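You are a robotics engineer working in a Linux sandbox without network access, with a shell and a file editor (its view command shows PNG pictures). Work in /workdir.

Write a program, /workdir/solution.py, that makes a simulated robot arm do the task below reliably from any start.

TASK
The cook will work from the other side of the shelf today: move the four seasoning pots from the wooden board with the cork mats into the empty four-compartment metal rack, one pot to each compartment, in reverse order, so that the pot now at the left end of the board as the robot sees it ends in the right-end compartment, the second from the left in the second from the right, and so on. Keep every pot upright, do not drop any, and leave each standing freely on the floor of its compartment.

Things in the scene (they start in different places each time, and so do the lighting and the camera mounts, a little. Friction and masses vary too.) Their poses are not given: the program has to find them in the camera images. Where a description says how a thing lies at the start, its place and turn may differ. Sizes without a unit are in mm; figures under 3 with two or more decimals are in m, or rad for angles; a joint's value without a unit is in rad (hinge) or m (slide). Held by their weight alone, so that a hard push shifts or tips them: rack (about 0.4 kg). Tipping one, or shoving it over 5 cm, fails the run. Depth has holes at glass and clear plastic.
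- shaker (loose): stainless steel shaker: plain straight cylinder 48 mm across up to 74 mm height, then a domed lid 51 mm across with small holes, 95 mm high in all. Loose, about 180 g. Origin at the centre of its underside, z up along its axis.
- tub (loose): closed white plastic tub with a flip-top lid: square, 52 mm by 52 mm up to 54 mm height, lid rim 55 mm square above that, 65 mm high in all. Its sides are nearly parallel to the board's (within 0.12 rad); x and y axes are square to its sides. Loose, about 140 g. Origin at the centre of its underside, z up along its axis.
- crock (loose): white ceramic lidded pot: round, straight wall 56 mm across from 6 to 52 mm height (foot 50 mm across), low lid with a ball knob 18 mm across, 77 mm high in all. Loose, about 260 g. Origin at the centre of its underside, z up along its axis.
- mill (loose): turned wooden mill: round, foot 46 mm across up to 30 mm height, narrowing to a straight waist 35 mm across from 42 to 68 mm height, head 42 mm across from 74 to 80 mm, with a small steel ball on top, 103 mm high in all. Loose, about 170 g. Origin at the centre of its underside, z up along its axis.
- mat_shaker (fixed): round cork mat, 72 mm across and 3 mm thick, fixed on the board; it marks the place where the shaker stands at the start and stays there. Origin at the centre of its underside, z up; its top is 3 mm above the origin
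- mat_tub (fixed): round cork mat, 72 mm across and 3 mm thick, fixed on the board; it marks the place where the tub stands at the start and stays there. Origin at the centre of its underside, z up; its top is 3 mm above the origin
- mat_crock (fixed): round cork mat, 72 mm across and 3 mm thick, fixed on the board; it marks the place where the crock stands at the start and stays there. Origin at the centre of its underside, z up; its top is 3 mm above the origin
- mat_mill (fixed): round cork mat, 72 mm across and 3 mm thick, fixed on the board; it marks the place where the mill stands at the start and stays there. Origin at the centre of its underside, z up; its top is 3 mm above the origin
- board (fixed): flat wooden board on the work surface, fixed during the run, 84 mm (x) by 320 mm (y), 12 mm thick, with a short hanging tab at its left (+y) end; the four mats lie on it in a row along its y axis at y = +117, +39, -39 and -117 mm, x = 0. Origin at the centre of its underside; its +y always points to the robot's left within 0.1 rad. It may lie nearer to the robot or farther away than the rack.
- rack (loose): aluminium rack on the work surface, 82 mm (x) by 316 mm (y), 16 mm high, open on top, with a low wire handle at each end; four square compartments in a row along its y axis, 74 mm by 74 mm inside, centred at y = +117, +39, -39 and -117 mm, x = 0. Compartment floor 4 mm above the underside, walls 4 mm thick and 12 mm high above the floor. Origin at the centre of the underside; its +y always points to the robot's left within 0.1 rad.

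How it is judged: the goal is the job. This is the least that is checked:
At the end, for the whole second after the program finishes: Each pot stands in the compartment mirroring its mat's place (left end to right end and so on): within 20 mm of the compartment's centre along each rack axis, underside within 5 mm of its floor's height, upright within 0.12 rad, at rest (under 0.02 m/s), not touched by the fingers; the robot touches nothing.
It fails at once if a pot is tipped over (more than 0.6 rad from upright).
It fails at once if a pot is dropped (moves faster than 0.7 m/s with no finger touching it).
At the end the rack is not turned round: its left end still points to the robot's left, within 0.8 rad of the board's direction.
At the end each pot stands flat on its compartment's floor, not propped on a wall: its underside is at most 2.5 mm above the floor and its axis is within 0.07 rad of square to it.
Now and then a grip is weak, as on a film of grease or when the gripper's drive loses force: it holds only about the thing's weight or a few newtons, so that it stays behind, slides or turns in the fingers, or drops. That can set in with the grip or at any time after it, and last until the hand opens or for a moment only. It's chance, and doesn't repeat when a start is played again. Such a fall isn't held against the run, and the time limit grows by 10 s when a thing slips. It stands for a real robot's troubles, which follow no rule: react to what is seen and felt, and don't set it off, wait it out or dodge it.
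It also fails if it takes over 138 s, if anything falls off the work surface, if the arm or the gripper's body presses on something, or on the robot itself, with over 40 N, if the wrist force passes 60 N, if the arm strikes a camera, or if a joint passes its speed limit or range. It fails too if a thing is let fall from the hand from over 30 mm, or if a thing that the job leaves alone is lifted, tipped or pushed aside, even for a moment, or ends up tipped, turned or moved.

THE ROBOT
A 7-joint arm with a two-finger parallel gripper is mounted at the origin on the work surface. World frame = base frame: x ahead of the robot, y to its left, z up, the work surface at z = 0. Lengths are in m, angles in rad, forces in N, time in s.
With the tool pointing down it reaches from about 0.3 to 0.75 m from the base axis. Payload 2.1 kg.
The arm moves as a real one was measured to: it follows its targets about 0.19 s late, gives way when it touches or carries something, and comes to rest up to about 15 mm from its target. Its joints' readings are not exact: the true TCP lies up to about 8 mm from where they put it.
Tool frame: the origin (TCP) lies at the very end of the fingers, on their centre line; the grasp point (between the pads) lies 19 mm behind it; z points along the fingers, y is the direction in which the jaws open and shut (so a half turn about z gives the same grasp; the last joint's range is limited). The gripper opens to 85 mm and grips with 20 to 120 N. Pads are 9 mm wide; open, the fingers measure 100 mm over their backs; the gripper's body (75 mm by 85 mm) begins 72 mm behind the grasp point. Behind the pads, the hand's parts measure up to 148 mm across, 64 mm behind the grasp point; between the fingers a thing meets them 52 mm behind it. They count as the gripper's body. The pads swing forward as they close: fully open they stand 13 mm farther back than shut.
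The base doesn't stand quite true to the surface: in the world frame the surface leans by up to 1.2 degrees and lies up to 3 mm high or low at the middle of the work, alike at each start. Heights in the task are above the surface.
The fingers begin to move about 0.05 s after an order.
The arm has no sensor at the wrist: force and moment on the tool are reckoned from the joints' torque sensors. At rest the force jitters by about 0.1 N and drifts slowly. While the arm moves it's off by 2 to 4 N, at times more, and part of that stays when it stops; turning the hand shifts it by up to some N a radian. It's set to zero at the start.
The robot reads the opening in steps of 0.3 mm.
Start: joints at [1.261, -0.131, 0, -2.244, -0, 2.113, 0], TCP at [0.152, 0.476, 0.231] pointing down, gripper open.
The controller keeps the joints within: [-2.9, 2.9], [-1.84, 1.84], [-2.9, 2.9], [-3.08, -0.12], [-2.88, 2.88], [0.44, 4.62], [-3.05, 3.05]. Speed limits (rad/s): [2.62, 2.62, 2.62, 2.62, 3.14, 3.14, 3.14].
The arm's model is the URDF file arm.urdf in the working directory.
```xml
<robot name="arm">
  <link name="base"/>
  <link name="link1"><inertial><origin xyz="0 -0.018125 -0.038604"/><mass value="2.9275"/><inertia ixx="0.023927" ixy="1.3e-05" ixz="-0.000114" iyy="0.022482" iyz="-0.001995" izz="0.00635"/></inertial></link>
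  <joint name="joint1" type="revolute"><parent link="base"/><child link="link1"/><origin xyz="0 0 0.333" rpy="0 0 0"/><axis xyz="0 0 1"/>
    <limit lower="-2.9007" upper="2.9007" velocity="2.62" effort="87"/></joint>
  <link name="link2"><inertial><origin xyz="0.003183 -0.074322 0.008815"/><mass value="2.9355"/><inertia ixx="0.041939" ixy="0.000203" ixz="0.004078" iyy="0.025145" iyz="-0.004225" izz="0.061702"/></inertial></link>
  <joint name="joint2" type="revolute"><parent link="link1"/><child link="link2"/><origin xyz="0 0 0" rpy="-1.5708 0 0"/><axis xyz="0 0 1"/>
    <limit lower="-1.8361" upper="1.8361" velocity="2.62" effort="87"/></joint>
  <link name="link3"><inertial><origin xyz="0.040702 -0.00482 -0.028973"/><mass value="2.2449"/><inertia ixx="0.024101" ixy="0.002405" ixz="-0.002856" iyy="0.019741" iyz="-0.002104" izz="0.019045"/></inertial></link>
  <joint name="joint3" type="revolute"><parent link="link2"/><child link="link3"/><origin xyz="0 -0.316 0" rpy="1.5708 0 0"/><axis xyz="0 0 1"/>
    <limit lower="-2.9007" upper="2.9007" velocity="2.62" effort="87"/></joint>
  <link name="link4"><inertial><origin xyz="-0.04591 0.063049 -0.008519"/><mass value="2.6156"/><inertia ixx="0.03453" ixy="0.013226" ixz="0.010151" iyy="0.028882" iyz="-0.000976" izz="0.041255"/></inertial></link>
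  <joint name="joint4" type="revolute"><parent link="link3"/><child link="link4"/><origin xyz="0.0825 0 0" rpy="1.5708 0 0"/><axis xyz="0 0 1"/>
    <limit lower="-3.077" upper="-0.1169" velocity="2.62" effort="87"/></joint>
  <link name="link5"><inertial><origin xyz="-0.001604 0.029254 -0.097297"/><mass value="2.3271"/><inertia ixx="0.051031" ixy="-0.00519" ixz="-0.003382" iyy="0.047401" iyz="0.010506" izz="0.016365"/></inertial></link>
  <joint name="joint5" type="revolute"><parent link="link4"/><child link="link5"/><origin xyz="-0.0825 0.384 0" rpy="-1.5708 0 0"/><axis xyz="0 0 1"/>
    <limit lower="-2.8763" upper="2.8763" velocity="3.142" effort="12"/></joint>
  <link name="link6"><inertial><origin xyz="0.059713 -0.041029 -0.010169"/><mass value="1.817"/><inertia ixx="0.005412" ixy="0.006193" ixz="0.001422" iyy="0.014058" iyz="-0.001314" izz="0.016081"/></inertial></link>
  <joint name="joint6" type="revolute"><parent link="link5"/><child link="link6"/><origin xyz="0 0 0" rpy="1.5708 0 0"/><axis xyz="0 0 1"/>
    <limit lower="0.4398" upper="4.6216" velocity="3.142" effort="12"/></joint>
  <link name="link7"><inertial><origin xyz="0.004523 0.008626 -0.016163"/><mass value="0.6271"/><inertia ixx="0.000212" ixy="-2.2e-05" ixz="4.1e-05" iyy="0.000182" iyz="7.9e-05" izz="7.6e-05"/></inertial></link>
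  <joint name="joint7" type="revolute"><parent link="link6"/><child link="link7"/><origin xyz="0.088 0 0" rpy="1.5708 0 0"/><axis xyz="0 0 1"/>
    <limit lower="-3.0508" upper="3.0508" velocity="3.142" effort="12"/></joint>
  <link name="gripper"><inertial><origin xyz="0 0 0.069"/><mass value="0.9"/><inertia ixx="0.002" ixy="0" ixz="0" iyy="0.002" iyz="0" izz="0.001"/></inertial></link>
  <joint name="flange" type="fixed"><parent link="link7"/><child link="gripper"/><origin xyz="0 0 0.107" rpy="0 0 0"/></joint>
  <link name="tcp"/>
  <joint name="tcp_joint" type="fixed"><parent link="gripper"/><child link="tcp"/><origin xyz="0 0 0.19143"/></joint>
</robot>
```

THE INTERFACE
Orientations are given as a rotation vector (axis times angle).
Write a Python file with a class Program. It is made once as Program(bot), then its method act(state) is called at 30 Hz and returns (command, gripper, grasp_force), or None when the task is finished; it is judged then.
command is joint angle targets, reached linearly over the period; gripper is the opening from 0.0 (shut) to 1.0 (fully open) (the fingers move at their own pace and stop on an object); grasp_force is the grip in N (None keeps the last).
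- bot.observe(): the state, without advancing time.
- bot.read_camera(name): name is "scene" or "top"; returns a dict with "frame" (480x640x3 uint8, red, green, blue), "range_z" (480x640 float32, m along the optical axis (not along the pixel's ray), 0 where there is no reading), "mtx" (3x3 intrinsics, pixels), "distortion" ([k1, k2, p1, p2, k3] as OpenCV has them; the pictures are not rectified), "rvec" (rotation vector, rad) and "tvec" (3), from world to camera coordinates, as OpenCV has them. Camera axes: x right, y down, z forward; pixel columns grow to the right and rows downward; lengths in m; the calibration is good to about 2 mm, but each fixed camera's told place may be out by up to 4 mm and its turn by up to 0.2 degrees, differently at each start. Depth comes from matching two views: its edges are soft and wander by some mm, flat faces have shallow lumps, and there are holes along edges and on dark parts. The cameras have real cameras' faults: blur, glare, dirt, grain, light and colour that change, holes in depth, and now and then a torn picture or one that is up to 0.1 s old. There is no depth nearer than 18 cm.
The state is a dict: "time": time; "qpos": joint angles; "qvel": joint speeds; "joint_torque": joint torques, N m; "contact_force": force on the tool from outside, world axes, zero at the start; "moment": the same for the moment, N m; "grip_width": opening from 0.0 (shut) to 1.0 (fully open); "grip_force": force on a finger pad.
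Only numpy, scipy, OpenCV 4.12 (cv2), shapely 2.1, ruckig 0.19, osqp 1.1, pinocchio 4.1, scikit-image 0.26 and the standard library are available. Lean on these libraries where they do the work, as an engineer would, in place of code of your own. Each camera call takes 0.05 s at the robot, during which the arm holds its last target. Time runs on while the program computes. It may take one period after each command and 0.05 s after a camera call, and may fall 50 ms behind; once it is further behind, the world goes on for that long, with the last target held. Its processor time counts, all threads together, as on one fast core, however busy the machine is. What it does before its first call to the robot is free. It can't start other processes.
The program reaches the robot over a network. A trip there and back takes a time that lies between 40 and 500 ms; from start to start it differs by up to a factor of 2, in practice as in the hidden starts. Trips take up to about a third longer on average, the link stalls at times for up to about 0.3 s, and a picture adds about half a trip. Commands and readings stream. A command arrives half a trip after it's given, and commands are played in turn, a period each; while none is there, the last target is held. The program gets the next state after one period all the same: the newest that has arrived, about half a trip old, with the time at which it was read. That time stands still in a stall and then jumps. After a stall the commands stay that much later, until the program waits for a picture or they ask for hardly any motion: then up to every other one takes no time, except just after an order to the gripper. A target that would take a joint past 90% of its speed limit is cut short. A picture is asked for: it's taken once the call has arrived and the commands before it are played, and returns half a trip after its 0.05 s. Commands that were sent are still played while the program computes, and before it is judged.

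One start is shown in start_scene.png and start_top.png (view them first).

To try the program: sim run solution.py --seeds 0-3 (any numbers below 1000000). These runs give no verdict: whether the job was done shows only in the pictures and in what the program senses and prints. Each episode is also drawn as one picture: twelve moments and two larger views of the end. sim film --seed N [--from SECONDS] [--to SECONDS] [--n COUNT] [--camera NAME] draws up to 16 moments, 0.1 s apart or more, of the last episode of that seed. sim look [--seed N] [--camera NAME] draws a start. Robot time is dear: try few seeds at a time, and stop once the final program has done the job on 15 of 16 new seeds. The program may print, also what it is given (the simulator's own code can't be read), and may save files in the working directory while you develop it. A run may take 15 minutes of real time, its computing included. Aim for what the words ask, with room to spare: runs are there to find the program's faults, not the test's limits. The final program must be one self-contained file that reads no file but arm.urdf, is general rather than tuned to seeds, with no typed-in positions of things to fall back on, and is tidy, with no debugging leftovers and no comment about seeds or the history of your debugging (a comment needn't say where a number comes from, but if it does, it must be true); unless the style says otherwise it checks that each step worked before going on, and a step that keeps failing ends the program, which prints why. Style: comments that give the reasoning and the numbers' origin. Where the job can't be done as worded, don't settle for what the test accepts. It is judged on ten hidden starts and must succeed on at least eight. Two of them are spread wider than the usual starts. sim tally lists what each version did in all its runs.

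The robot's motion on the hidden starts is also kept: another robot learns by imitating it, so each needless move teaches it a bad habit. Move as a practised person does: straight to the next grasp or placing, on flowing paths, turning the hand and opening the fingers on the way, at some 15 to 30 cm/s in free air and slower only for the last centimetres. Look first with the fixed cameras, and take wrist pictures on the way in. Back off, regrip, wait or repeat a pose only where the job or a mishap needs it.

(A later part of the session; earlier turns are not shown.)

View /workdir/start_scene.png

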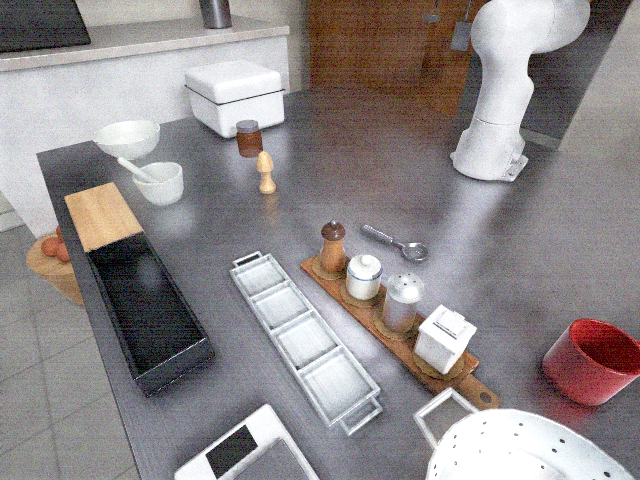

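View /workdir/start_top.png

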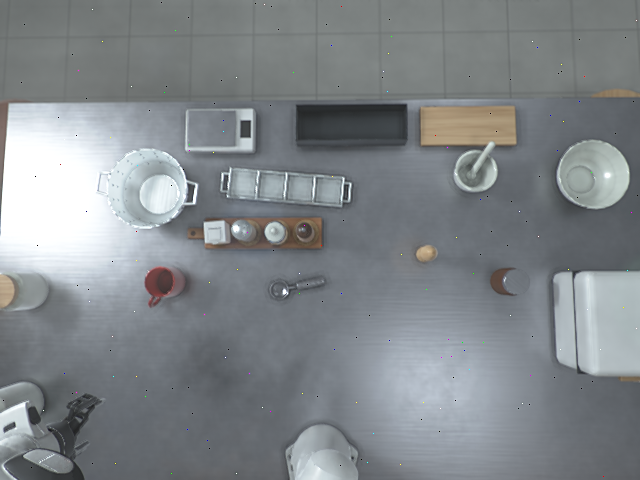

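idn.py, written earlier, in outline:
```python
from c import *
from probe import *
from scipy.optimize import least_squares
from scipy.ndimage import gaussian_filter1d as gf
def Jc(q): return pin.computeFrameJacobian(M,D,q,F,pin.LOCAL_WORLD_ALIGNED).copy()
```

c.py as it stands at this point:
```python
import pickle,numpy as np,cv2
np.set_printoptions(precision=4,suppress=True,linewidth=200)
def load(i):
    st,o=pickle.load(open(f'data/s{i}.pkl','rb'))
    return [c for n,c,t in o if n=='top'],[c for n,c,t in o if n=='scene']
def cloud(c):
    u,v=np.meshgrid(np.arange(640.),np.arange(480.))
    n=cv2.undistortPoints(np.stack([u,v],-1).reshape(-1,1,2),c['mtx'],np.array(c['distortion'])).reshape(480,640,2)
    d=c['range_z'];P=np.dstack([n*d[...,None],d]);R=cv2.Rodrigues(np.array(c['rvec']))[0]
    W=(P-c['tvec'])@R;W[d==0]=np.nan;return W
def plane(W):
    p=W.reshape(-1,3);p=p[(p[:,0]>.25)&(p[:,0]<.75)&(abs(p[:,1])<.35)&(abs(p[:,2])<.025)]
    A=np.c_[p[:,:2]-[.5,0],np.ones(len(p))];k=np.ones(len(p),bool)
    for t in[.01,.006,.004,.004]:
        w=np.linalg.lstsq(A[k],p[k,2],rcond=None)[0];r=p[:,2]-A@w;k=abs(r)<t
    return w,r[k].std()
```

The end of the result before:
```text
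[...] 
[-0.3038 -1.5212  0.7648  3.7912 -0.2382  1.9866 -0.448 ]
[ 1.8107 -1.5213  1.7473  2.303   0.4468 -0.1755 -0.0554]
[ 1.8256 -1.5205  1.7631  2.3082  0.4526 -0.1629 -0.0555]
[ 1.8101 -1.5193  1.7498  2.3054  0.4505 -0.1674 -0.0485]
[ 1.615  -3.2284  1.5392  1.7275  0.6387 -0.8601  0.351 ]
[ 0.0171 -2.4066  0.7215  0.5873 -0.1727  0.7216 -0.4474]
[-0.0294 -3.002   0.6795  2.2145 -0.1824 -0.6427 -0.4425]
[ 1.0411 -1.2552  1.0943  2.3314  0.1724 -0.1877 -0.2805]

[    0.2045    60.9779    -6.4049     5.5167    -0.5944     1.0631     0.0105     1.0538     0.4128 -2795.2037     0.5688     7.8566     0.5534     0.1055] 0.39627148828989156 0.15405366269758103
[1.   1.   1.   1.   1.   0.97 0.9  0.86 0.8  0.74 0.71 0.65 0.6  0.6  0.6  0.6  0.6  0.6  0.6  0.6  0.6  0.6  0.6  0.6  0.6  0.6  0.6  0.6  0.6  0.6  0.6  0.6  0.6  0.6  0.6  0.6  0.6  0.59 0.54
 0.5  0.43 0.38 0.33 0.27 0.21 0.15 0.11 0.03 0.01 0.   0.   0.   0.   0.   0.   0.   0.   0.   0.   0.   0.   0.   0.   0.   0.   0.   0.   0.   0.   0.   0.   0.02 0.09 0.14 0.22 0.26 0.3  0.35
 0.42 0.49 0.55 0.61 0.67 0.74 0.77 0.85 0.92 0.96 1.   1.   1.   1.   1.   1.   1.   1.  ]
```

```bash
cd /workdir; cat >> idn.py <<'E'
print('----')
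T=np.array([l[0]['joint_torque']-pin.computeGeneralizedGravity(M,D,l[0]['qpos']) for l in log])
for i in [3]+list(ends)+[-1]: print(((c[i]-q[i])*1e3).round(1),T[i-3:i].mean(0).round(2))
# per joint: e = tau*v + f*sign(v)
for j in (0,1,3,5,6):
    def r1(p): return ((np.interp(t-p[0],tc,c[:,j])-q[:,j]-p[1]*v[:,j]-p[2]*np.sign(v[:,j])-p[3]*acc[:,j]-p[4])*1e3)[mov[:,j]]
    r=least_squares(r1,[.1,.1,.01,0,0]);print(j+1,r.x,r1(r.x).std())
for i in range(n[6],n[8],3): print(i,((c[i]-c[n[6]-1])*1e3).round(0),((q[i]-c[n[6]-1])*1e3).round(0),T[i].round(1))
E
python3 idn.py | sed -n '/----/,$p'
```

```text
----
[-1.  -2.  -0.  -2.6 -0.   2.  -1.4] [-0.31 -0.15 -0.31  0.09  0.01  0.01  0.08]
[-11.5   8.8  11.9  14.2  -0.    4.8 -17.9] [-1.76 -0.43 -0.71  1.58 -0.28  0.52 -0.34]
[  4.2   8.7   1.   25.4  -0.  -26.9   0.9] [-0.28  0.22 -0.38  0.92 -0.12 -0.78  0.01]
[  4.2   8.7   1.   25.3   0.  -26.7   0.9] [-0.41  0.31 -0.49  0.84 -0.11 -0.81  0.01]
[  4.2   8.7   1.   25.3  -0.  -26.8   1.1] [-0.37  0.83 -0.49  0.48 -0.17 -0.88  0.  ]
[  4.2  -8.2   1.    8.8   0.  -25.   17.2] [ 0.26 -2.    0.16  1.6   0.18 -0.44  0.44]
[ -7.5 -26.5   8.1 -22.6   0.   17.6 -17.6] [-1.63 -1.71 -0.88 -0.84 -0.43  0.38 -0.55]
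[ -7.5 -14.2   8.1   9.2  -0.  -27.7 -17.4] [-0.54 -1.41  0.19  1.5  -0.22 -0.51 -0.32]
[  1.5   7.5   3.2  22.5  -0.  -26.3  -8.4] [ 0.24  0.21  0.34  1.08 -0.2  -0.69 -0.31]
1 [ 0.2833  0.0411  0.0429 -0.0008  0.0377] 2.274589622193326
2 [ 0.2797  0.1308  0.0121  0.0029 -0.0084] 6.223962334530968
4 [ 0.2671  0.1354  0.0155 -0.0002 -0.0021] 6.10285755397461
6 [ 0.2667  0.1478  0.0164  0.0035 -0.0061] 7.453669326207571
7 [0.1475 0.1794 0.0213 0.0121 0.001 ] 3.8537463286989535
363 [ 0. -0.  0.  0.  0. -0. -0.] [  8.  26.  -8.  23.  -0. -18.  18.] [-1.6 -1.7 -0.8 -0.9 -0.4  0.4 -0.5]
366 [ 0. -0.  0.  0.  0. -1. -0.] [  8.  26.  -8.  23.   0. -18.  18.] [-1.6 -1.7 -0.9 -0.8 -0.4  0.4 -0.6]
369 [ 0. -2.  0.  1.  0. -3. -0.] [  8.  27.  -8.  23.   0. -18.  18.] [-1.7 -1.7 -0.9 -0.8 -0.4  0.4 -0.5]
372 [ 0. -5.  0.  3.  0. -8. -0.] [  8.  27.  -8.  23.   0. -18.  18.] [-1.6 -1.8 -0.9 -0.7 -0.4  0.3 -0.5]
375 [  0. -10.   0.   7.   0. -17.  -0.] [  7.  26.  -8.  23.  -0. -18.  17.] [-1.6 -2.  -0.9 -0.5 -0.4  0.3 -0.5]
378 [  0. -16.   0.  11.   0. -27.  -0.] [  8.  25.  -8.  23.   0. -18.  17.] [-1.9 -2.2 -1.3 -0.1 -0.4  0.3 -0.5]
381 [  0. -23.   0.  16.   0. -40.  -0.] [  8.  23.  -8.  23.  -0. -18.  17.] [-1.4 -2.2 -0.7  0.1 -0.4  0.1 -0.5]
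384 [  0. -31.   0.  22.   0. -53.  -0.] [  7.  19.  -8.  23.   0. -18.  17.] [-1.1 -2.5 -0.4  0.7 -0.3 -0.1 -0.4]
387 [  0. -39.   0.  28.   0. -67.  -0.] [  8.  13.  -8.  23.   0. -18.  17.] [-0.5 -2.2  0.1  0.5 -0.2 -0.6 -0.5]
390 [  0. -45.   0.  34.   0. -80.  -0.] [  7.   4.  -8.  23.   0. -20.  17.] [-1.3 -3.1 -0.6  2.1 -0.2 -0.4 -0.4]
393 [  0. -51.   0.  40.   0. -91.  -0.] [  7.  -5.  -8.  23.  -0. -27.  17.] [-0.8 -2.  -0.1  1.2 -0.4 -0.8 -0.5]
396 [   0.  -56.    0.   44.    0. -100.   -0.] [  7. -16.  -8.  24.  -0. -39.  17.] [-0.7 -1.8 -0.   1.2 -0.4 -0.8 -0.5]
399 [   0.  -59.    0.   47.    0. -106.   -0.] [  7. -21.  -8.  25.   0. -44.  17.] [-1.1 -2.3 -0.4  1.9 -0.3 -0.5 -0.5]
402 [   0.  -60.    0.   49.    0. -109.   -0.] [  8. -33.  -8.  31.   0. -60.  17.] [-1.1 -1.5 -0.4  1.2 -0.3 -0.7 -0.4]
405 [   0.  -61.    0.   49.    0. -110.   -0.] [  7. -40.  -8.  35.  -0. -69.  17.] [-1.4 -2.1 -0.8  2.1 -0.2 -0.4 -0.4]
408 [   0.  -61.    0.   49.    0. -110.   -0.] [  7. -43.  -8.  37.  -0. -75.  17.] [-0.9 -1.8 -0.2  2.  -0.2 -0.4 -0.3]
411 [   0.  -61.    0.   49.    0. -110.   -0.] [  7. -45.  -8.  39.  -0. -79.  17.] [-1.1 -1.7 -0.3  1.8 -0.2 -0.4 -0.3]
414 [   0.  -61.    0.   49.    0. -110.   -0.] [  7. -47.  -8.  40.  -0. -81.  17.] [-0.6 -1.4  0.2  1.5 -0.2 -0.5 -0.3]
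417 [   0.  -61.    0.   49.    0. -110.   -0.] [  8. -47.  -8.  40.  -0. -82.  17.] [-0.5 -1.5  0.2  1.5 -0.2 -0.5 -0.3]
420 [   0.  -61.    0.   49.    0. -110.   -0.] [  7. -47.  -8.  40.  -0. -82.  17.] [-0.6 -1.5  0.1  1.6 -0.2 -0.5 -0.4]
423 [   0.  -61.    0.   49.    0. -110.   -0.] [  8. -47.  -8.  40.   0. -83.  17.] [-0.5 -1.5  0.2  1.5 -0.2 -0.5 -0.3]
426 [   0.  -61.    0.   49.    0. -110.   -0.] [  7. -47.  -8.  40.  -0. -83.  17.] [-0.5 -1.4  0.2  1.6 -0.2 -0.5 -0.3]
429 [   0.  -61.    0.   49.    0. -110.   -0.] [  7. -47.  -8.  40.   0. -83.  17.] [-0.5 -1.4  0.2  1.5 -0.2 -0.5 -0.3]
432 [   0.  -61.    0.   49.    0. -110.    0.] [  7. -47.  -8.  40.   0. -83.  17.] [-0.5 -1.4  0.2  1.5 -0.2 -0.5 -0.3]
435 [   0.  -60.    0.   50.    0. -110.    0.] [  7. -47.  -8.  40.   0. -83.  17.] [-0.5 -1.4  0.2  1.5 -0.2 -0.5 -0.3]
438 [   1.  -56.    0.   55.    0. -111.    1.] [  8. -47.  -8.  40.   0. -83.  17.] [-0.5 -1.4  0.1  1.5 -0.2 -0.5 -0.4]
441 [   2.  -49.    0.   62.    0. -111.    2.] [  8. -47.  -8.  40.   0. -83.  17.] [-0.5 -1.4  0.2  1.6 -0.2 -0.5 -0.3]
444 [   3.  -39.    0.   72.    0. -112.    3.] [  7. -47.  -8.  40.   0. -83.  17.] [-0.5 -1.   0.2  1.6 -0.2 -0.5 -0.4]
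447 [   5.  -28.    0.   84.    0. -112.    5.] [  7. -47.  -8.  41.  -0. -83.  17.] [-0.2 -1.   0.4  1.7 -0.3 -0.5 -0.4]
450 [   7.  -18.    0.   95.    0. -113.    7.] [  8. -47.  -8.  44.   0. -83.  17.] [-0.8 -0.4 -0.3  2.  -0.2 -0.5 -0.3]
453 [   8.  -10.    0.  104.    0. -114.    8.] [  8. -47.  -7.  48.   0. -84.  17.] [-1.6  0.3 -1.1  1.6 -0.3 -0.5 -0.3]
456 [   9.   -5.    0.  109.    0. -114.    9.] [  7. -44.  -6.  53.   0. -85.  17.] [-1.1  0.9 -0.8  0.8 -0.4 -0.8 -0.4]
459 [   9.   -3.    0.  111.    0. -114.    9.] [  7. -38.  -5.  62.  -0. -86.  17.] [-0.7  0.2 -0.5  1.8 -0.2 -0.4 -0.2]
462 [   9.   -3.    0.  111.    0. -114.    9.] [  7. -30.  -4.  70.   0. -86.  17.] [-0.6 -0.  -0.5  1.5 -0.2 -0.6 -0.2]
465 [   9.   -3.    0.  111.    0. -114.    9.] [  8. -22.  -4.  78.   0. -86.  17.] [ 0.2  0.3  0.2  0.6 -0.3 -0.8 -0.3]
468 [   9.   -3.    0.  111.    0. -114.    9.] [  7. -16.  -3.  84.   0. -87.  17.] [ 0.4 -0.1  0.5  0.8 -0.2 -0.8 -0.4]
471 [   9.   -3.    0.  111.    0. -114.    9.] [  8. -12.  -3.  87.   0. -87.  17.] [ 0.2  0.2  0.3  0.9 -0.3 -0.8 -0.3]
474 [   9.   -3.    0.  111.    0. -114.    9.] [  8. -11.  -3.  88.   0. -87.  17.] [ 0.2  0.3  0.4  1.1 -0.2 -0.7 -0.3]
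477 [   9.   -3.    0.  111.    0. -114.    9.] [  7. -10.  -3.  88.  -0. -88.  17.] [ 0.2  0.3  0.3  1.1 -0.2 -0.7 -0.2]
480 [   9.   -3.    0.  111.    0. -114.    9.] [  8. -10.  -3.  89.   0. -88.  17.] [ 0.2  0.3  0.3  1.  -0.3 -0.7 -0.3]
483 [   9.   -3.    0.  111.    0. -114.    9.] [  8. -10.  -3.  89.  -0. -88.  17.] [ 0.2  0.2  0.3  1.1 -0.2 -0.7 -0.3]
```

```bash
cd /workdir; which gcc cc; cat > idn2.py <<'E'
import io,contextlib
with contextlib.redirect_stdout(io.StringIO()): from idn import *
for i in list(ends)+[-1]:
    s=log[i][0];print((T[i]+Js[i].T@np.r_[s['contact_force'],s['moment']]-T[0]).round(2))
dt=1/60;tt=np.arange(0,t[-1],dt);qi=np.stack([np.interp(tt,t,q[:,j]) for j in range(7)],1);vi=np.stack([np.interp(tt,t,v[:,j]) for j in range(7)],1)
Ms=np.array([pin.crba(M,D,x).copy() for x in qi]);Ji=np.array([Jc(x) for x in qi])
def sim(P):  # batch
    B=len(P);x=np.tile(q[0],(B,1));w=np.zeros((B,7));out=[]
    cd=np.array([np.stack([np.interp(tt-p[0],tc,c[:,j]) for j in range(7)],1) for p in P])
    I=np.eye(7);kx=np.repeat(P[:,1:3],3,1);dx=np.repeat(P[:,3:5],3,1);f=P[:,6:13]*dt
    for k in range(len(tt)):
        J=Ji[k];K=P[:,13:20,None]*I+(J.T*kx[:,None])@J;Dm=P[:,20:27,None]*I+(J.T*dx[:,None])@J
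        Mm=Ms[k]+P[:,5,None,None]*I;A=Mm+dt*Dm+dt*dt*K;b=(Mm@w[...,None]+dt*K@(cd[:,k]-x)[...,None])[...,0]+dt*P[:,27:34]
        for it in range(12):
            for j in range(7):
                r=b[:,j]-(A[:,j]*w).sum(1)+A[:,j,j]*w[:,j];w[:,j]=(r-np.clip(r,-f[:,j],f[:,j]))/A[:,j,j]
        x=x+dt*w;out.append(x)
    return (np.array(out).transpose(1,0,2)-qi).reshape(B,-1)*1e3
p0=np.array([.1,400,15,37,2,.1, .8,1,.8,1,.5,.6,.4, 40,30,50,25,35,25,10, 4,6,5,5,3,2,1]+[0]*7)
for name,fix in(('fixK',100),('free',1)):
    sc=np.where(p0==0,.5,p0);W=np.ones(34)*3;W[13:27]*=fix
    fun=lambda U:np.hstack([sim(p0+U*sc),U*W])
    def jac(u):
        R=fun(np.vstack([u,u+.01*np.eye(34)]));return ((R[1:]-R[0])/.01).T
    r=least_squares(lambda u:fun(u[None])[0],np.zeros(34),jac,max_nfev=20);p=p0+r.x*sc
    print(name,p[:6],p[6:13],p[13:20],p[20:27],p[27:],sim(p[None]).reshape(-1,7).std(0),sep='\n')
E
time python3 idn2.py
```

```text
[ 0.04 -0.08  0.93  1.63  0.26  0.75 -0.47]
[ 1.13 -0.27  1.04  1.66  0.2  -0.39 -0.09]
[ 1.14 -0.27  1.13  1.59  0.25 -0.44 -0.04]
[ 1.18 -0.33  1.13  1.66  0.26 -0.4  -0.07]
[ 0.94 -1.49  0.82  1.14  0.18 -0.61  0.31]
[ 0.31 -1.99  0.95  0.24  0.27  1.11 -0.46]
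[ 0.33 -1.32  1.    1.29 -0.1  -0.69 -0.48]
[ 1.03 -0.03  1.11  1.58  0.03 -0.42 -0.31]
fixK
[  0.2238 308.8948  28.367   27.2162   3.4374  -0.0397]
[0.5564 0.8978 0.3106 0.5635 0.585  0.7625 0.5705]
[38.9189 31.6559 49.1395 24.682  35.0005 25.5115 10.0494]
[4.1454 6.1391 4.998  5.1625 3.0001 2.0019 0.997 ]
[-0.5048  0.8913 -0.6634 -0.5538  0.0966 -0.0524  0.1191]
[1.4549 2.3945 1.5051 2.3683 0.033  1.3814 0.9483]
free
[  0.2386 255.4728  13.4512   8.6482   1.5338  -0.0321]
[0.7251 1.2226 0.7011 0.8283 0.8153 1.3629 0.5757]
[57.2738 66.8894 51.3728 28.7594 49.4045 63.1682 22.3066]
[ 6.578  10.7195  7.7363  6.7541  3.1746  5.4212  2.0409]
[-0.1869  1.0434 -0.0304 -0.3837  0.3243  0.2491  0.0582]
[0.9618 1.3438 1.2156 1.9767 0.0288 1.0159 0.9156]
which: no gcc in (/usr/local/sbin:/usr/local/bin:/usr/sbin:/usr/bin:/sbin:/bin)
which: no cc in (/usr/local/sbin:/usr/local/bin:/usr/sbin:/usr/bin:/sbin:/bin)
/workdir/idn2.py:16: RuntimeWarning: overflow encountered in divide
  r=b[:,j]-(A[:,j]*w).sum(1)+A[:,j,j]*w[:,j];w[:,j]=(r-np.clip(r,-f[:,j],f[:,j]))/A[:,j,j]
numpy/_core/_methods.py:51: RuntimeWarning: invalid value encountered in reduce
  return umr_sum(a, axis, dtype, out, keepdims, initial, where)
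/workdir/idn2.py:18: RuntimeWarning: overflow encountered in multiply
  return (np.array(out).transpose(1,0,2)-qi).reshape(B,-1)*1e3
scipy/optimize/_lsq/trf.py:527: RuntimeWarning: overflow encountered in dot
  cost_new = 0.5 * np.dot(f_new, f_new)

real	0m49.213s
user	0m58.997s
sys	0m0.164s
```

```bash
cd /workdir; cat > part1.py <<'E'
"""Move four seasoning pots from the board into the rack, in reverse order.

The board, the rack and the pots are found by fitting their known shapes to the
depth of both cameras. The scene camera also measures where the hand really is,
so that its own calibration error and that of the joints cancel. The job is one
generator that yields a command per period.

Units are m, rad, N and s. Positions are in the surface frame: the world frame,
tilted and raised so that the work surface is z = 0. Sizes of things and of the
hand are those of the task description unless a comment says otherwise.
"""
from collections import deque
from dataclasses import dataclass
from itertools import product

import cv2
import numpy as np
import pinocchio as pin
from scipy import ndimage
from scipy.optimize import least_squares, linear_sum_assignment
from scipy.spatial import cKDTree
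from scipy.spatial.transform import Rotation
import shapely

DT = 1 / 30
UP = np.array([0.0, 0.0, 1.0])

SLOTS_Y = (0.117, 0.039, -0.039, -0.117)  # mats and compartments, left to right
MAT_TOP = 0.015  # 12 mm of board and 3 mm of cork
RACK_FLOOR = 0.004
RACK_TOP = 0.016
COMPARTMENT = 0.074

# The searched area is the arm's reach, with a border of half a board.
AREA_MIN = np.array([0.22, -0.50])
AREA_MAX = np.array([0.84, 0.50])
CELL = 0.004  # height map cell, somewhat over the top camera's 2.7 mm pixel


class Failure(Exception):
    """A step cannot be done; the message says why."""


def turn(yaw):
    return pin.exp3(yaw * UP)


def yaw_of(rot):
    return np.arctan2(rot[1, 0], rot[0, 0])


def swing(a, b):
    """The smallest rotation that takes direction a to direction b."""
    return Rotation.align_vectors([b], [a])[0].as_matrix()


# -------------------------------------------------------------------- shapes

class Shape:
    """A pot as an outline of (half width, height) in mm, swept round or square."""

    GRID = 0.001
    BELOW = 0.03  # the distance table starts this far under the pot

    def __init__(self, name, outline, tip_height, grip_width, mass, square=False):
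        self.name, self.square, self.mass = name, square, mass
        self.tip_height, self.grip_width = tip_height, grip_width
        half = np.array(outline) / 1000
        self.half_width, self.height = half.max(axis=0)
        self.radius = self.half_width * (np.sqrt(2) if square else 1)
        section = shapely.Polygon(np.vstack([half, half[::-1] * [-1, 1]]))
        r, z = np.mgrid[0:0.08:self.GRID, -self.BELOW:0.15:self.GRID]
        self.table = shapely.distance(section.exterior, shapely.points(r, z))
        self.table[shapely.contains_xy(section, r, z)] *= -1

    def distance(self, local):
        """Signed distance of points in the pot's frame from its skin."""
        x, y, z = local.T
        r = np.maximum(abs(x), abs(y)) if self.square else np.hypot(x, y)
        index = np.array([r, z + self.BELOW]) / self.GRID
        return ndimage.map_coordinates(self.table, index, order=1, mode="nearest")


# The curves of lids and knobs are estimated from the pictures. Seen from above,
# the pads meet the widest part first (lid, rim, wall, head). The tip heights put
# that part well up the pads, keep the top clear of the palm (71 mm behind the
# tips) and keep the tips over the rack's 12 mm walls.
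SHAPES = (
    Shape("shaker", [(24, 0), (24, 74), (25.5, 74), (25.5, 82), (19, 91), (6, 95)],
          tip_height=0.048, grip_width=0.051, mass=0.18),
    Shape("tub", [(26, 0), (26, 54), (27.5, 54), (27.5, 62), (15, 63), (14, 65)],
          tip_height=0.029, grip_width=0.055, mass=0.14, square=True),
    Shape("crock", [(25, 0), (28, 6), (28, 52), (25, 57), (7, 62), (9, 69), (4, 77)],
          tip_height=0.024, grip_width=0.056, mass=0.26),
    Shape("mill", [(23, 0), (23, 30), (17.5, 42), (17.5, 68), (21, 74), (21, 80),
                   (16, 90), (5, 95), (3, 103)],
          tip_height=0.051, grip_width=0.042, mass=0.17),
)


@dataclass
class Pot:
    shape: Shape
    pos: np.ndarray
    rot: np.ndarray
    goal: int = 0  # index of its compartment

    def distance(self, points):
        return self.shape.distance((points - self.pos) @ self.rot)

    @property
    def tilt(self):
        return np.arccos(np.clip(self.rot[2, 2], -1, 1))


@dataclass
class Row:
    """Pose of the board or the rack: four places in a row."""
    x: float
    y: float
    yaw: float

    def local(self, points):
        return (points - [self.x, self.y, 0]) @ turn(self.yaw)

    def slot(self, index, height):
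        return turn(self.yaw) @ [0, SLOTS_Y[index], height] + [self.x, self.y, 0]


def outside_rectangle(x, y, size_x, size_y):
    return np.maximum(abs(x) - size_x / 2, abs(y) - size_y / 2)


def from_nearest_slot(y):
    return np.min([abs(y - slot) for slot in SLOTS_Y], axis=0)


def outside_rack_walls(x, y):
    return np.maximum(outside_rectangle(x, y, 0.082, 0.316),
                      -outside_rectangle(x, from_nearest_slot(y), COMPARTMENT, COMPARTMENT))


def rack_relief(x, y):
    """Heights that depth shows for the rack; blur leaves the thin walls about 10 mm."""
    floor = RACK_FLOOR * (outside_rectangle(x, y, 0.082, 0.316) < 0)
    return np.where(outside_rack_walls(x, y) < 0.002, 0.010, floor)


def board_relief(x, y):
    """Heights of the board with a pot of average size on each mat."""
    board = MAT_TOP * (outside_rectangle(x, y, 0.084, 0.320) < 0)
    return np.where(np.hypot(x, from_nearest_slot(y)) < 0.026, 0.070, board)


# ---------------------------------------------------------------- perception

class Camera:
    """Turns a fixed camera's depth into points in the surface frame."""

    def __init__(self, bot, name):
        self.bot, self.name = bot, name
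        self.rays = None
        self.plane = None  # the surface as this camera sees it: z = plane . (x, y, 1)
        self.shift = np.zeros(3)  # brings its points into line with the scene camera's

    def points(self):
        shot = self.bot.read_camera(self.name)
        depth = shot["range_z"]
        if self.rays is None:
            pixels = np.indices(depth.shape, np.float32)[::-1].reshape(2, -1).T
            flat = cv2.undistortPoints(pixels[:, None].copy(), np.asarray(shot["mtx"]),
                                       np.asarray(shot["distortion"]))
            self.rays = cv2.convertPointsToHomogeneous(flat).reshape(*depth.shape, 3)
        # Pixels at a step in depth, or beside a hole, float between two things.
        step = cv2.morphologyEx(depth, cv2.MORPH_GRADIENT, np.ones((3, 3), np.uint8))
        good = (depth > 0) & (depth < 1.4) & (step < 0.05 * depth)
        rot = pin.exp3(np.asarray(shot["rvec"], float))
        world = (self.rays[good] * depth[good, None] - shot["tvec"]) @ rot
        world = world[((world[:, :2] > AREA_MIN) & (world[:, :2] < AREA_MAX)).all(axis=1)]
        if self.plane is None:
            self.plane = fit_plane(world)
        origin, axes = surface_frame(self.plane)
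        return (world - origin) @ axes + self.shift


def fit_plane(points):
    """Fit the work surface, narrowing the band until things on it are left out."""
    points = points[::7]
    basis = np.c_[points[:, :2], np.ones(len(points))]
    plane = np.zeros(3)
    for band in (0.025, 0.010, 0.005, 0.003, 0.003):
        near = abs(points[:, 2] - basis @ plane) < band
        plane = np.linalg.lstsq(basis[near], points[near, 2], rcond=None)[0]
    return plane


def surface_frame(plane):
    """Origin and axes of the surface frame in the world."""
    return plane[2] * UP, pin.exp3(np.array([plane[1], -plane[0], 0.0]))


def thin(points, count):
    return points[::max(1, len(points) // count)]


def column(points, centre, radius, low, high):
    """The points in an upright cylinder."""
    points = points[(points[:, 2] > low) & (points[:, 2] < high)]
    return points[np.hypot(*(points[:, :2] - centre[:2]).T) < radius]


def find_row(points, relief, ceiling):
    """Search the whole area for a relief. Returns its pose and its correlation."""
    points = points[points[:, 2] < 0.15]
    edges = [np.arange(low, high, CELL) for low, high in zip(AREA_MIN, AREA_MAX)]
    total, count = (
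        ndimage.gaussian_filter(np.histogram2d(*points[:, :2].T, edges, weights=w)[0], 0.6)
        for w in (np.minimum(points[:, 2], ceiling), None))
    nearest = tuple(ndimage.distance_transform_edt(count < 0.1, return_indices=True)[1])
    heights = (total[nearest] / count[nearest]).astype(np.float32)

    half = np.array([14, 44])  # cells: the thing and some 15 mm of bare surface round it
    x, y = np.mgrid[-half[0]:half[0] + 1, -half[1]:half[1] + 1] * CELL
    best = (np.inf, None, 0.0)
    for yaw in np.arange(-0.24, 0.25, 0.02):  # over twice the 0.1 rad that is promised
        c, s = np.cos(yaw), np.sin(yaw)
        model = ndimage.gaussian_filter(relief(c * x + s * y, c * y - s * x), 0.7)
        misfit = cv2.matchTemplate(heights, model.astype(np.float32), cv2.TM_SQDIFF)
        i, j = np.unravel_index(misfit.argmin(), misfit.shape)
        if misfit[i, j] < best[0]:
            seen = heights[i:i + x.shape[0], j:j + x.shape[1]]
            centre = AREA_MIN + (half + [i, j] + 0.5) * CELL
            best = (misfit[i, j], Row(*centre, yaw),
                    np.corrcoef(seen.ravel(), model.ravel())[0, 1])
    return best[1:]


def robust_fit(residual, scales):
    """Minimise distances over a step from zero; points beyond 2 mm count ever less."""
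    scales = np.asarray(scales)
    fit = least_squares(lambda u: residual((u - 1) * scales) / 0.002, np.ones(len(scales)),
                        loss="cauchy", diff_step=0.01, xtol=2e-3, max_nfev=25)
    return (fit.x - 1) * scales, fit.cost / len(fit.fun)


def fit_rack(points, guess):
    """Refine the rack's pose on the upper halves of its walls."""
    points = points[(points[:, 2] > 0.008) & (points[:, 2] < 0.020)]
    points = thin(points[outside_rack_walls(*guess.local(points).T[:2]) < 0.008], 2500)
    if len(points) < 100:
        return guess
    start = np.array([guess.x, guess.y, guess.yaw])

    def off_centre_line(step):
        return outside_rack_walls(*Row(*(start + step)).local(points).T[:2]) + 0.002

    return Row(*(start + robust_fit(off_centre_line, [0.003, 0.003, 0.02])[0]))


def fit_pot(points, guess, upright=True):
    """Refine a pot's pose. Returns it with the mean misfit of the points."""
    free = [0, 1] if upright else [0, 1, 2, 3, 4]
    if guess.shape.square:
        free.append(5)
    middle = guess.shape.height / 2 * UP

    def moved(step):
        twist = np.zeros(6)
        twist[free] = step
        rot = guess.rot @ pin.exp3(twist[3:])
        return Pot(guess.shape, guess.pos + twist[:3] + (guess.rot - rot) @ middle, rot,
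                   guess.goal)

    step, misfit = robust_fit(lambda step: moved(step).distance(points),
                              np.repeat([0.005, 0.1], 3)[free])
    return moved(step), misfit


def pot_points(clouds, pos):
    """Each camera's points, in equal shares, on a pot that stands near pos."""
    return np.vstack([thin(column(cloud, pos, 0.041, pos[2] + 0.016, pos[2] + 0.11), 300)
                      for cloud in clouds])


def identify_pots(clouds, board):
    """Try each shape on each mat and take the best one-to-one match, left to right."""
    fits = []
    for mat in range(4):
        pos = board.slot(mat, MAT_TOP)
        points = pot_points(clouds, pos)
        if len(points) < 50:
            raise Failure(f"no pot is seen on mat {mat + 1} from the left")
        fits.append([fit_pot(points, Pot(shape, pos, turn(board.yaw), goal=3 - mat))
                     for shape in SHAPES])
    pairs = linear_sum_assignment([[misfit for _, misfit in row] for row in fits])
    return [fits[mat][shape][0] for mat, shape in zip(*pairs)]
E
cat > tp.py <<'E'
from c import load
from part1 import *
import time
class B:
    def __init__(s,i): T,S=load(i);s.d={'top':T,'scene':S};s.k=0
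    def read_camera(s,n): s.k+=1;return s.d[n][s.k%3]
ims=[]
for i in range(12):
    b=B(i);t0=time.process_time();cams=[Camera(b,n) for n in('top','scene')]
    cl=[np.vstack([c.points() for _ in range(2)]) for c in cams];t1=time.process_time()
    al=np.vstack(cl)
    bd,cb=find_row(cl[0],board_relief,.075);rk,cr=find_row(al,rack_relief,.03);t2=time.process_time()
    pots=identify_pots(cl,bd);t3=time.process_time()
    print(i,'corr %.2f %.2f'%(cb,cr),'cpu',np.diff([t0,t1,t2,t3]).round(2),np.round([bd.x,bd.y,rk.x,rk.y],3))
    for p in pots:
        (a,ma),(c,mc)=[fit_pot(pot_points([k],p.pos),p) for k in cl];f,_=fit_pot(pot_points(cl[1:],p.pos),c,False)
        print('   %7s'%p.shape.name,((c.pos-a.pos)*1e3).round(1)[:2],'%.2f %.2f'%(ma,mc),np.round([yaw_of(a.rot),yaw_of(c.rot)],3) if p.shape.square else '', 'free',((f.pos-c.pos)*1e3).round(1),f.rot[:2,2].round(3))
    a,c=[fit_rack(k,fit_rack(k,rk)) for k in cl];print('      rack',np.round([(c.x-a.x)*1e3,(c.y-a.y)*1e3],1),round(c.yaw-a.yaw,4))
    sh=b.d['scene'][0];im=cv2.resize(sh['frame'],None,fx=3,fy=3,interpolation=2);o,A=surface_frame(cams[1].plane)
    pr=lambda P:(cv2.projectPoints(P@A.T+o,sh['rvec'],sh['tvec'],sh['mtx'],np.array(sh['distortion']))[0][:,0]*3+1)
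    for k in range(4):
        P=np.array([[x,y,0] for x,y in((1,1),(1,-1),(-1,-1),(-1,1))])*.039@turn(c.yaw).T+c.slot(k,.016)
        cv2.polylines(im,[pr(P).round().astype('i4')],True,(255,0,0),1)
    u,v=pr(np.array([[c.x,c.y+.02,0]]))[0].astype(int);ims.append(im[v-300:v+300,u-320:u+320,::-1])
cv2.imwrite('t.png',np.vstack([np.hstack([ims[k] for k in r]) for r in((0,1,3),(7,9,11))]))
E
OMP_NUM_THREADS=1 python3 tp.py
```

View /workdir/t.png

```text
0 corr 0.92 0.78 cpu [0.16 0.1  0.07] [0.446 0.09  0.626 0.114]
     crock [-6.4 -3.5] 0.40 0.12  free [0.1 0.  0.7] [-0.009 -0.004]
    shaker [-6.  -4.2] 0.36 0.11  free [ 1.3 -0.1 -0. ] [-0.024  0.002]
       tub [-4.4 -2.6] 0.43 0.14 [-0.188 -0.096] free [-0.2  0.6 -0.8] [ 0.005 -0.016]
      mill [-3.5 -4.1] 0.60 0.15  free [-0.5  0.5 -0.9] [ 0.01  -0.007]
      rack [-6.5 -1.6] -0.0066
1 corr 0.90 0.79 cpu [0.13 0.08 0.07] [0.638 0.098 0.434 0.134]
    shaker [ 0.7 -5.1] 0.38 0.06  free [ 0.  -0.2 -0.3] [0.    0.005]
     crock [ 1.6 -5.8] 0.36 0.09  free [0.3 0.4 0.6] [-0.012 -0.013]
      mill [ 0.6 -8.3] 0.46 0.08  free [ 0.1  0.1 -1. ] [-0.     0.002]
       tub [ 2.5 -5.4] 0.42 0.14 [0.035 0.175] free [-1.4  0.4 -0.9] [ 0.039 -0.007]
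      rack [ 2.5 -5.2] -0.0071
2 corr 0.91 0.78 cpu [0.12 0.07 0.07] [ 0.542 -0.038  0.698  0.01 ]
       tub [-6.9 -1.2] 0.45 0.12 [-0.156 -0.184] free [ 0.4  1.1 -0.9] [-0.009 -0.03 ]
    shaker [-4.9 -3.4] 0.53 0.12  free [ 1.  -0.4  1.1] [-0.022  0.006]
      mill [-8.8  3.3] 0.44 0.19  free [ 0.9  0.  -1.2] [-0.015  0.002]
     crock [-8.9  2.7] 0.43 0.13  free [-0.2  0.6  0.2] [ 0.005 -0.017]
      rack [-7.  -0.2] 0.0134
3 corr 0.92 0.76 cpu [0.12 0.07 0.06] [ 0.606 -0.11   0.454 -0.098]
       tub [1.2 2.6] 0.48 0.12 [0.099 0.06 ] free [ 0.2  1.5 -1. ] [-0.003 -0.042]
      mill [-3.5  9. ] 0.46 0.17  free [ 0.5 -0.6 -1.8] [-0.003  0.014]
    shaker [0.6 6.1] 0.36 0.18  free [ 0.3  0.5 -1. ] [-0.004 -0.006]
     crock [-1.6  4.2] 0.46 0.18  free [-2.   1.4  0.7] [ 0.065 -0.05 ]
      rack [1.4 4.6] -0.0066
4 corr 0.91 0.80 cpu [0.12 0.07 0.06] [0.534 0.034 0.65  0.038]
      mill [-1.2 -0. ] 0.40 0.16  free [-0.9  0.6 -2.3] [ 0.026 -0.004]
    shaker [ 2.  -2.3] 0.55 0.11  free [-1.2  0.4 -0.5] [ 0.023 -0.006]
       tub [-0.4  2.7] 0.40 0.15 [-0.203 -0.18 ] free [-0.3  1.  -0.6] [ 0.01  -0.023]
     crock [0.4 4. ] 0.39 0.18  free [0.2 2.  0.3] [-0.007 -0.053]
      rack [2.6 3.8] 0.0025
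5 corr 0.92 0.79 cpu [0.11 0.07 0.07] [0.69  0.038 0.462 0.058]
     crock [-0.6 -1. ] 0.39 0.12  free [0.3 0.5 0.9] [-0.014 -0.018]
      mill [ 1.8 -1.7] 0.49 0.09  free [-0.2  0.2 -1. ] [ 0.008 -0.001]
    shaker [2.1 0. ] 0.37 0.07  free [ 1.3 -0.9 -0. ] [-0.023  0.016]
       tub [-0.7  5.6] 0.43 0.19 [-0.023 -0.291] free [ 0.7 -1.5 -1.3] [-0.006  0.003]
      rack [ 2.  -0.2] 0.0153
6 corr 0.91 0.82 cpu [0.12 0.07 0.06] [0.49  0.086 0.698 0.102]
    shaker [5.8 1.2] 0.37 0.09  free [ 0.1 -1.1 -0.5] [-0.     0.022]
       tub [8.2 1.4] 0.47 0.14 [ 0.05  -0.006] free [-1.   1.1 -1.1] [ 0.029 -0.028]
      mill [ 1.6 -0.4] 0.51 0.13  free [ 0.4  0.9 -1.6] [-0.003 -0.015]
     crock [5.3 5.4] 0.40 0.15  free [-0.7  0.2  0.2] [ 0.019 -0.005]
      rack [4.7 5.6] -0.0095
7 corr 0.93 0.78 cpu [0.11 0.07 0.05] [0.586 0.13  0.434 0.118]
    shaker [-3.5 -0. ] 0.35 0.06  free [-0.2  0.1  0.1] [ 0.003 -0.002]
      mill [-2.9 -0. ] 0.35 0.09  free [ 0.   0.5 -1.1] [ 0.004 -0.006]
       tub [0.4 1.6] 0.45 0.12 [-0.038 -0.085] free [-0.5  0.1 -0.7] [ 0.015 -0.002]
     crock [-2.  -0.2] 0.37 0.10  free [ 1.2 -0.1  0.7] [-0.036 -0.   ]
      rack [0.3 3.7] -0.011
8 corr 0.92 0.76 cpu [0.11 0.07 0.05] [ 0.454 -0.022  0.606 -0.058]
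       tub [5.  1.3] 0.40 0.14 [0.057 0.052] free [ 0.2 -0.9 -0.9] [-0.005  0.029]
    shaker [3.2 2.8] 0.40 0.11  free [ 0.3 -0.8 -0.1] [-0.005  0.015]
     crock [0.1 4.8] 0.37 0.15  free [-0.3  2.6  0.1] [ 0.012 -0.078]
      mill [-1.4  1.8] 0.40 0.17  free [ 0.2  1.8 -0.4] [ 0.002 -0.041]
      rack [1.8 3.2] 0.0076
9 corr 0.92 0.63 cpu [0.12 0.07 0.07] [ 0.55  -0.002  0.422 -0.042]
    shaker [-12.4  -0.4] 0.43 0.10  free [-0.   0.1  0.7] [-0.002 -0.002]
       tub [-5.1 -2.6] 0.49 0.10 [-0.029 -0.051] free [ 0.7  1.5 -0.5] [-0.017 -0.042]
      mill [-11.6  -1.5] 0.47 0.18  free [ 0.5  1.1 -0.3] [-0.01 -0.02]
     crock [-10.7  -2.1] 0.36 0.16  free [ 1.4 -0.6  1.2] [-0.042  0.013]
      rack [-9.5 -0.6] 0.0025
10 corr 0.94 0.74 cpu [0.12 0.07 0.05] [ 0.422 -0.082  0.638 -0.034]
      mill [0.2 2. ] 0.47 0.14  free [ 1.1 -1.  -1.4] [-0.019  0.025]
       tub [3.4 1.3] 0.46 0.15 [ 0.177 -0.135] free [ 0.6 -0.1 -0.3] [-0.017  0.002]
    shaker [3.5 0.5] 0.48 0.19  free [-0.5  1.6 -0.1] [ 0.007 -0.024]
     crock [1.1 2.2] 0.39 0.17  free [-1.8  1.3  0.2] [ 0.055 -0.039]
      rack [2.1 3.7] -0.0065
11 corr 0.92 0.79 cpu [0.11 0.07 0.06] [ 0.414 -0.026  0.642  0.05 ]
      mill [ 3.2 -0.9] 0.49 0.15  free [-0.2  1.2 -1.8] [ 0.013 -0.023]
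    shaker [ 0.9 -4.3] 0.40 0.11  free [ 0.3  0.8 -0.6] [-0.004 -0.015]
       tub [3.6 2.2] 0.46 0.24 [-0.18  -0.084] free [ 1.   0.9 -1.6] [-0.02  -0.022]
     crock [2.1 0.8] 0.39 0.23  free [-0.8  0.2  1.2] [ 0.02  -0.016]
      rack [ 2.4 -0.9] 0.0
```

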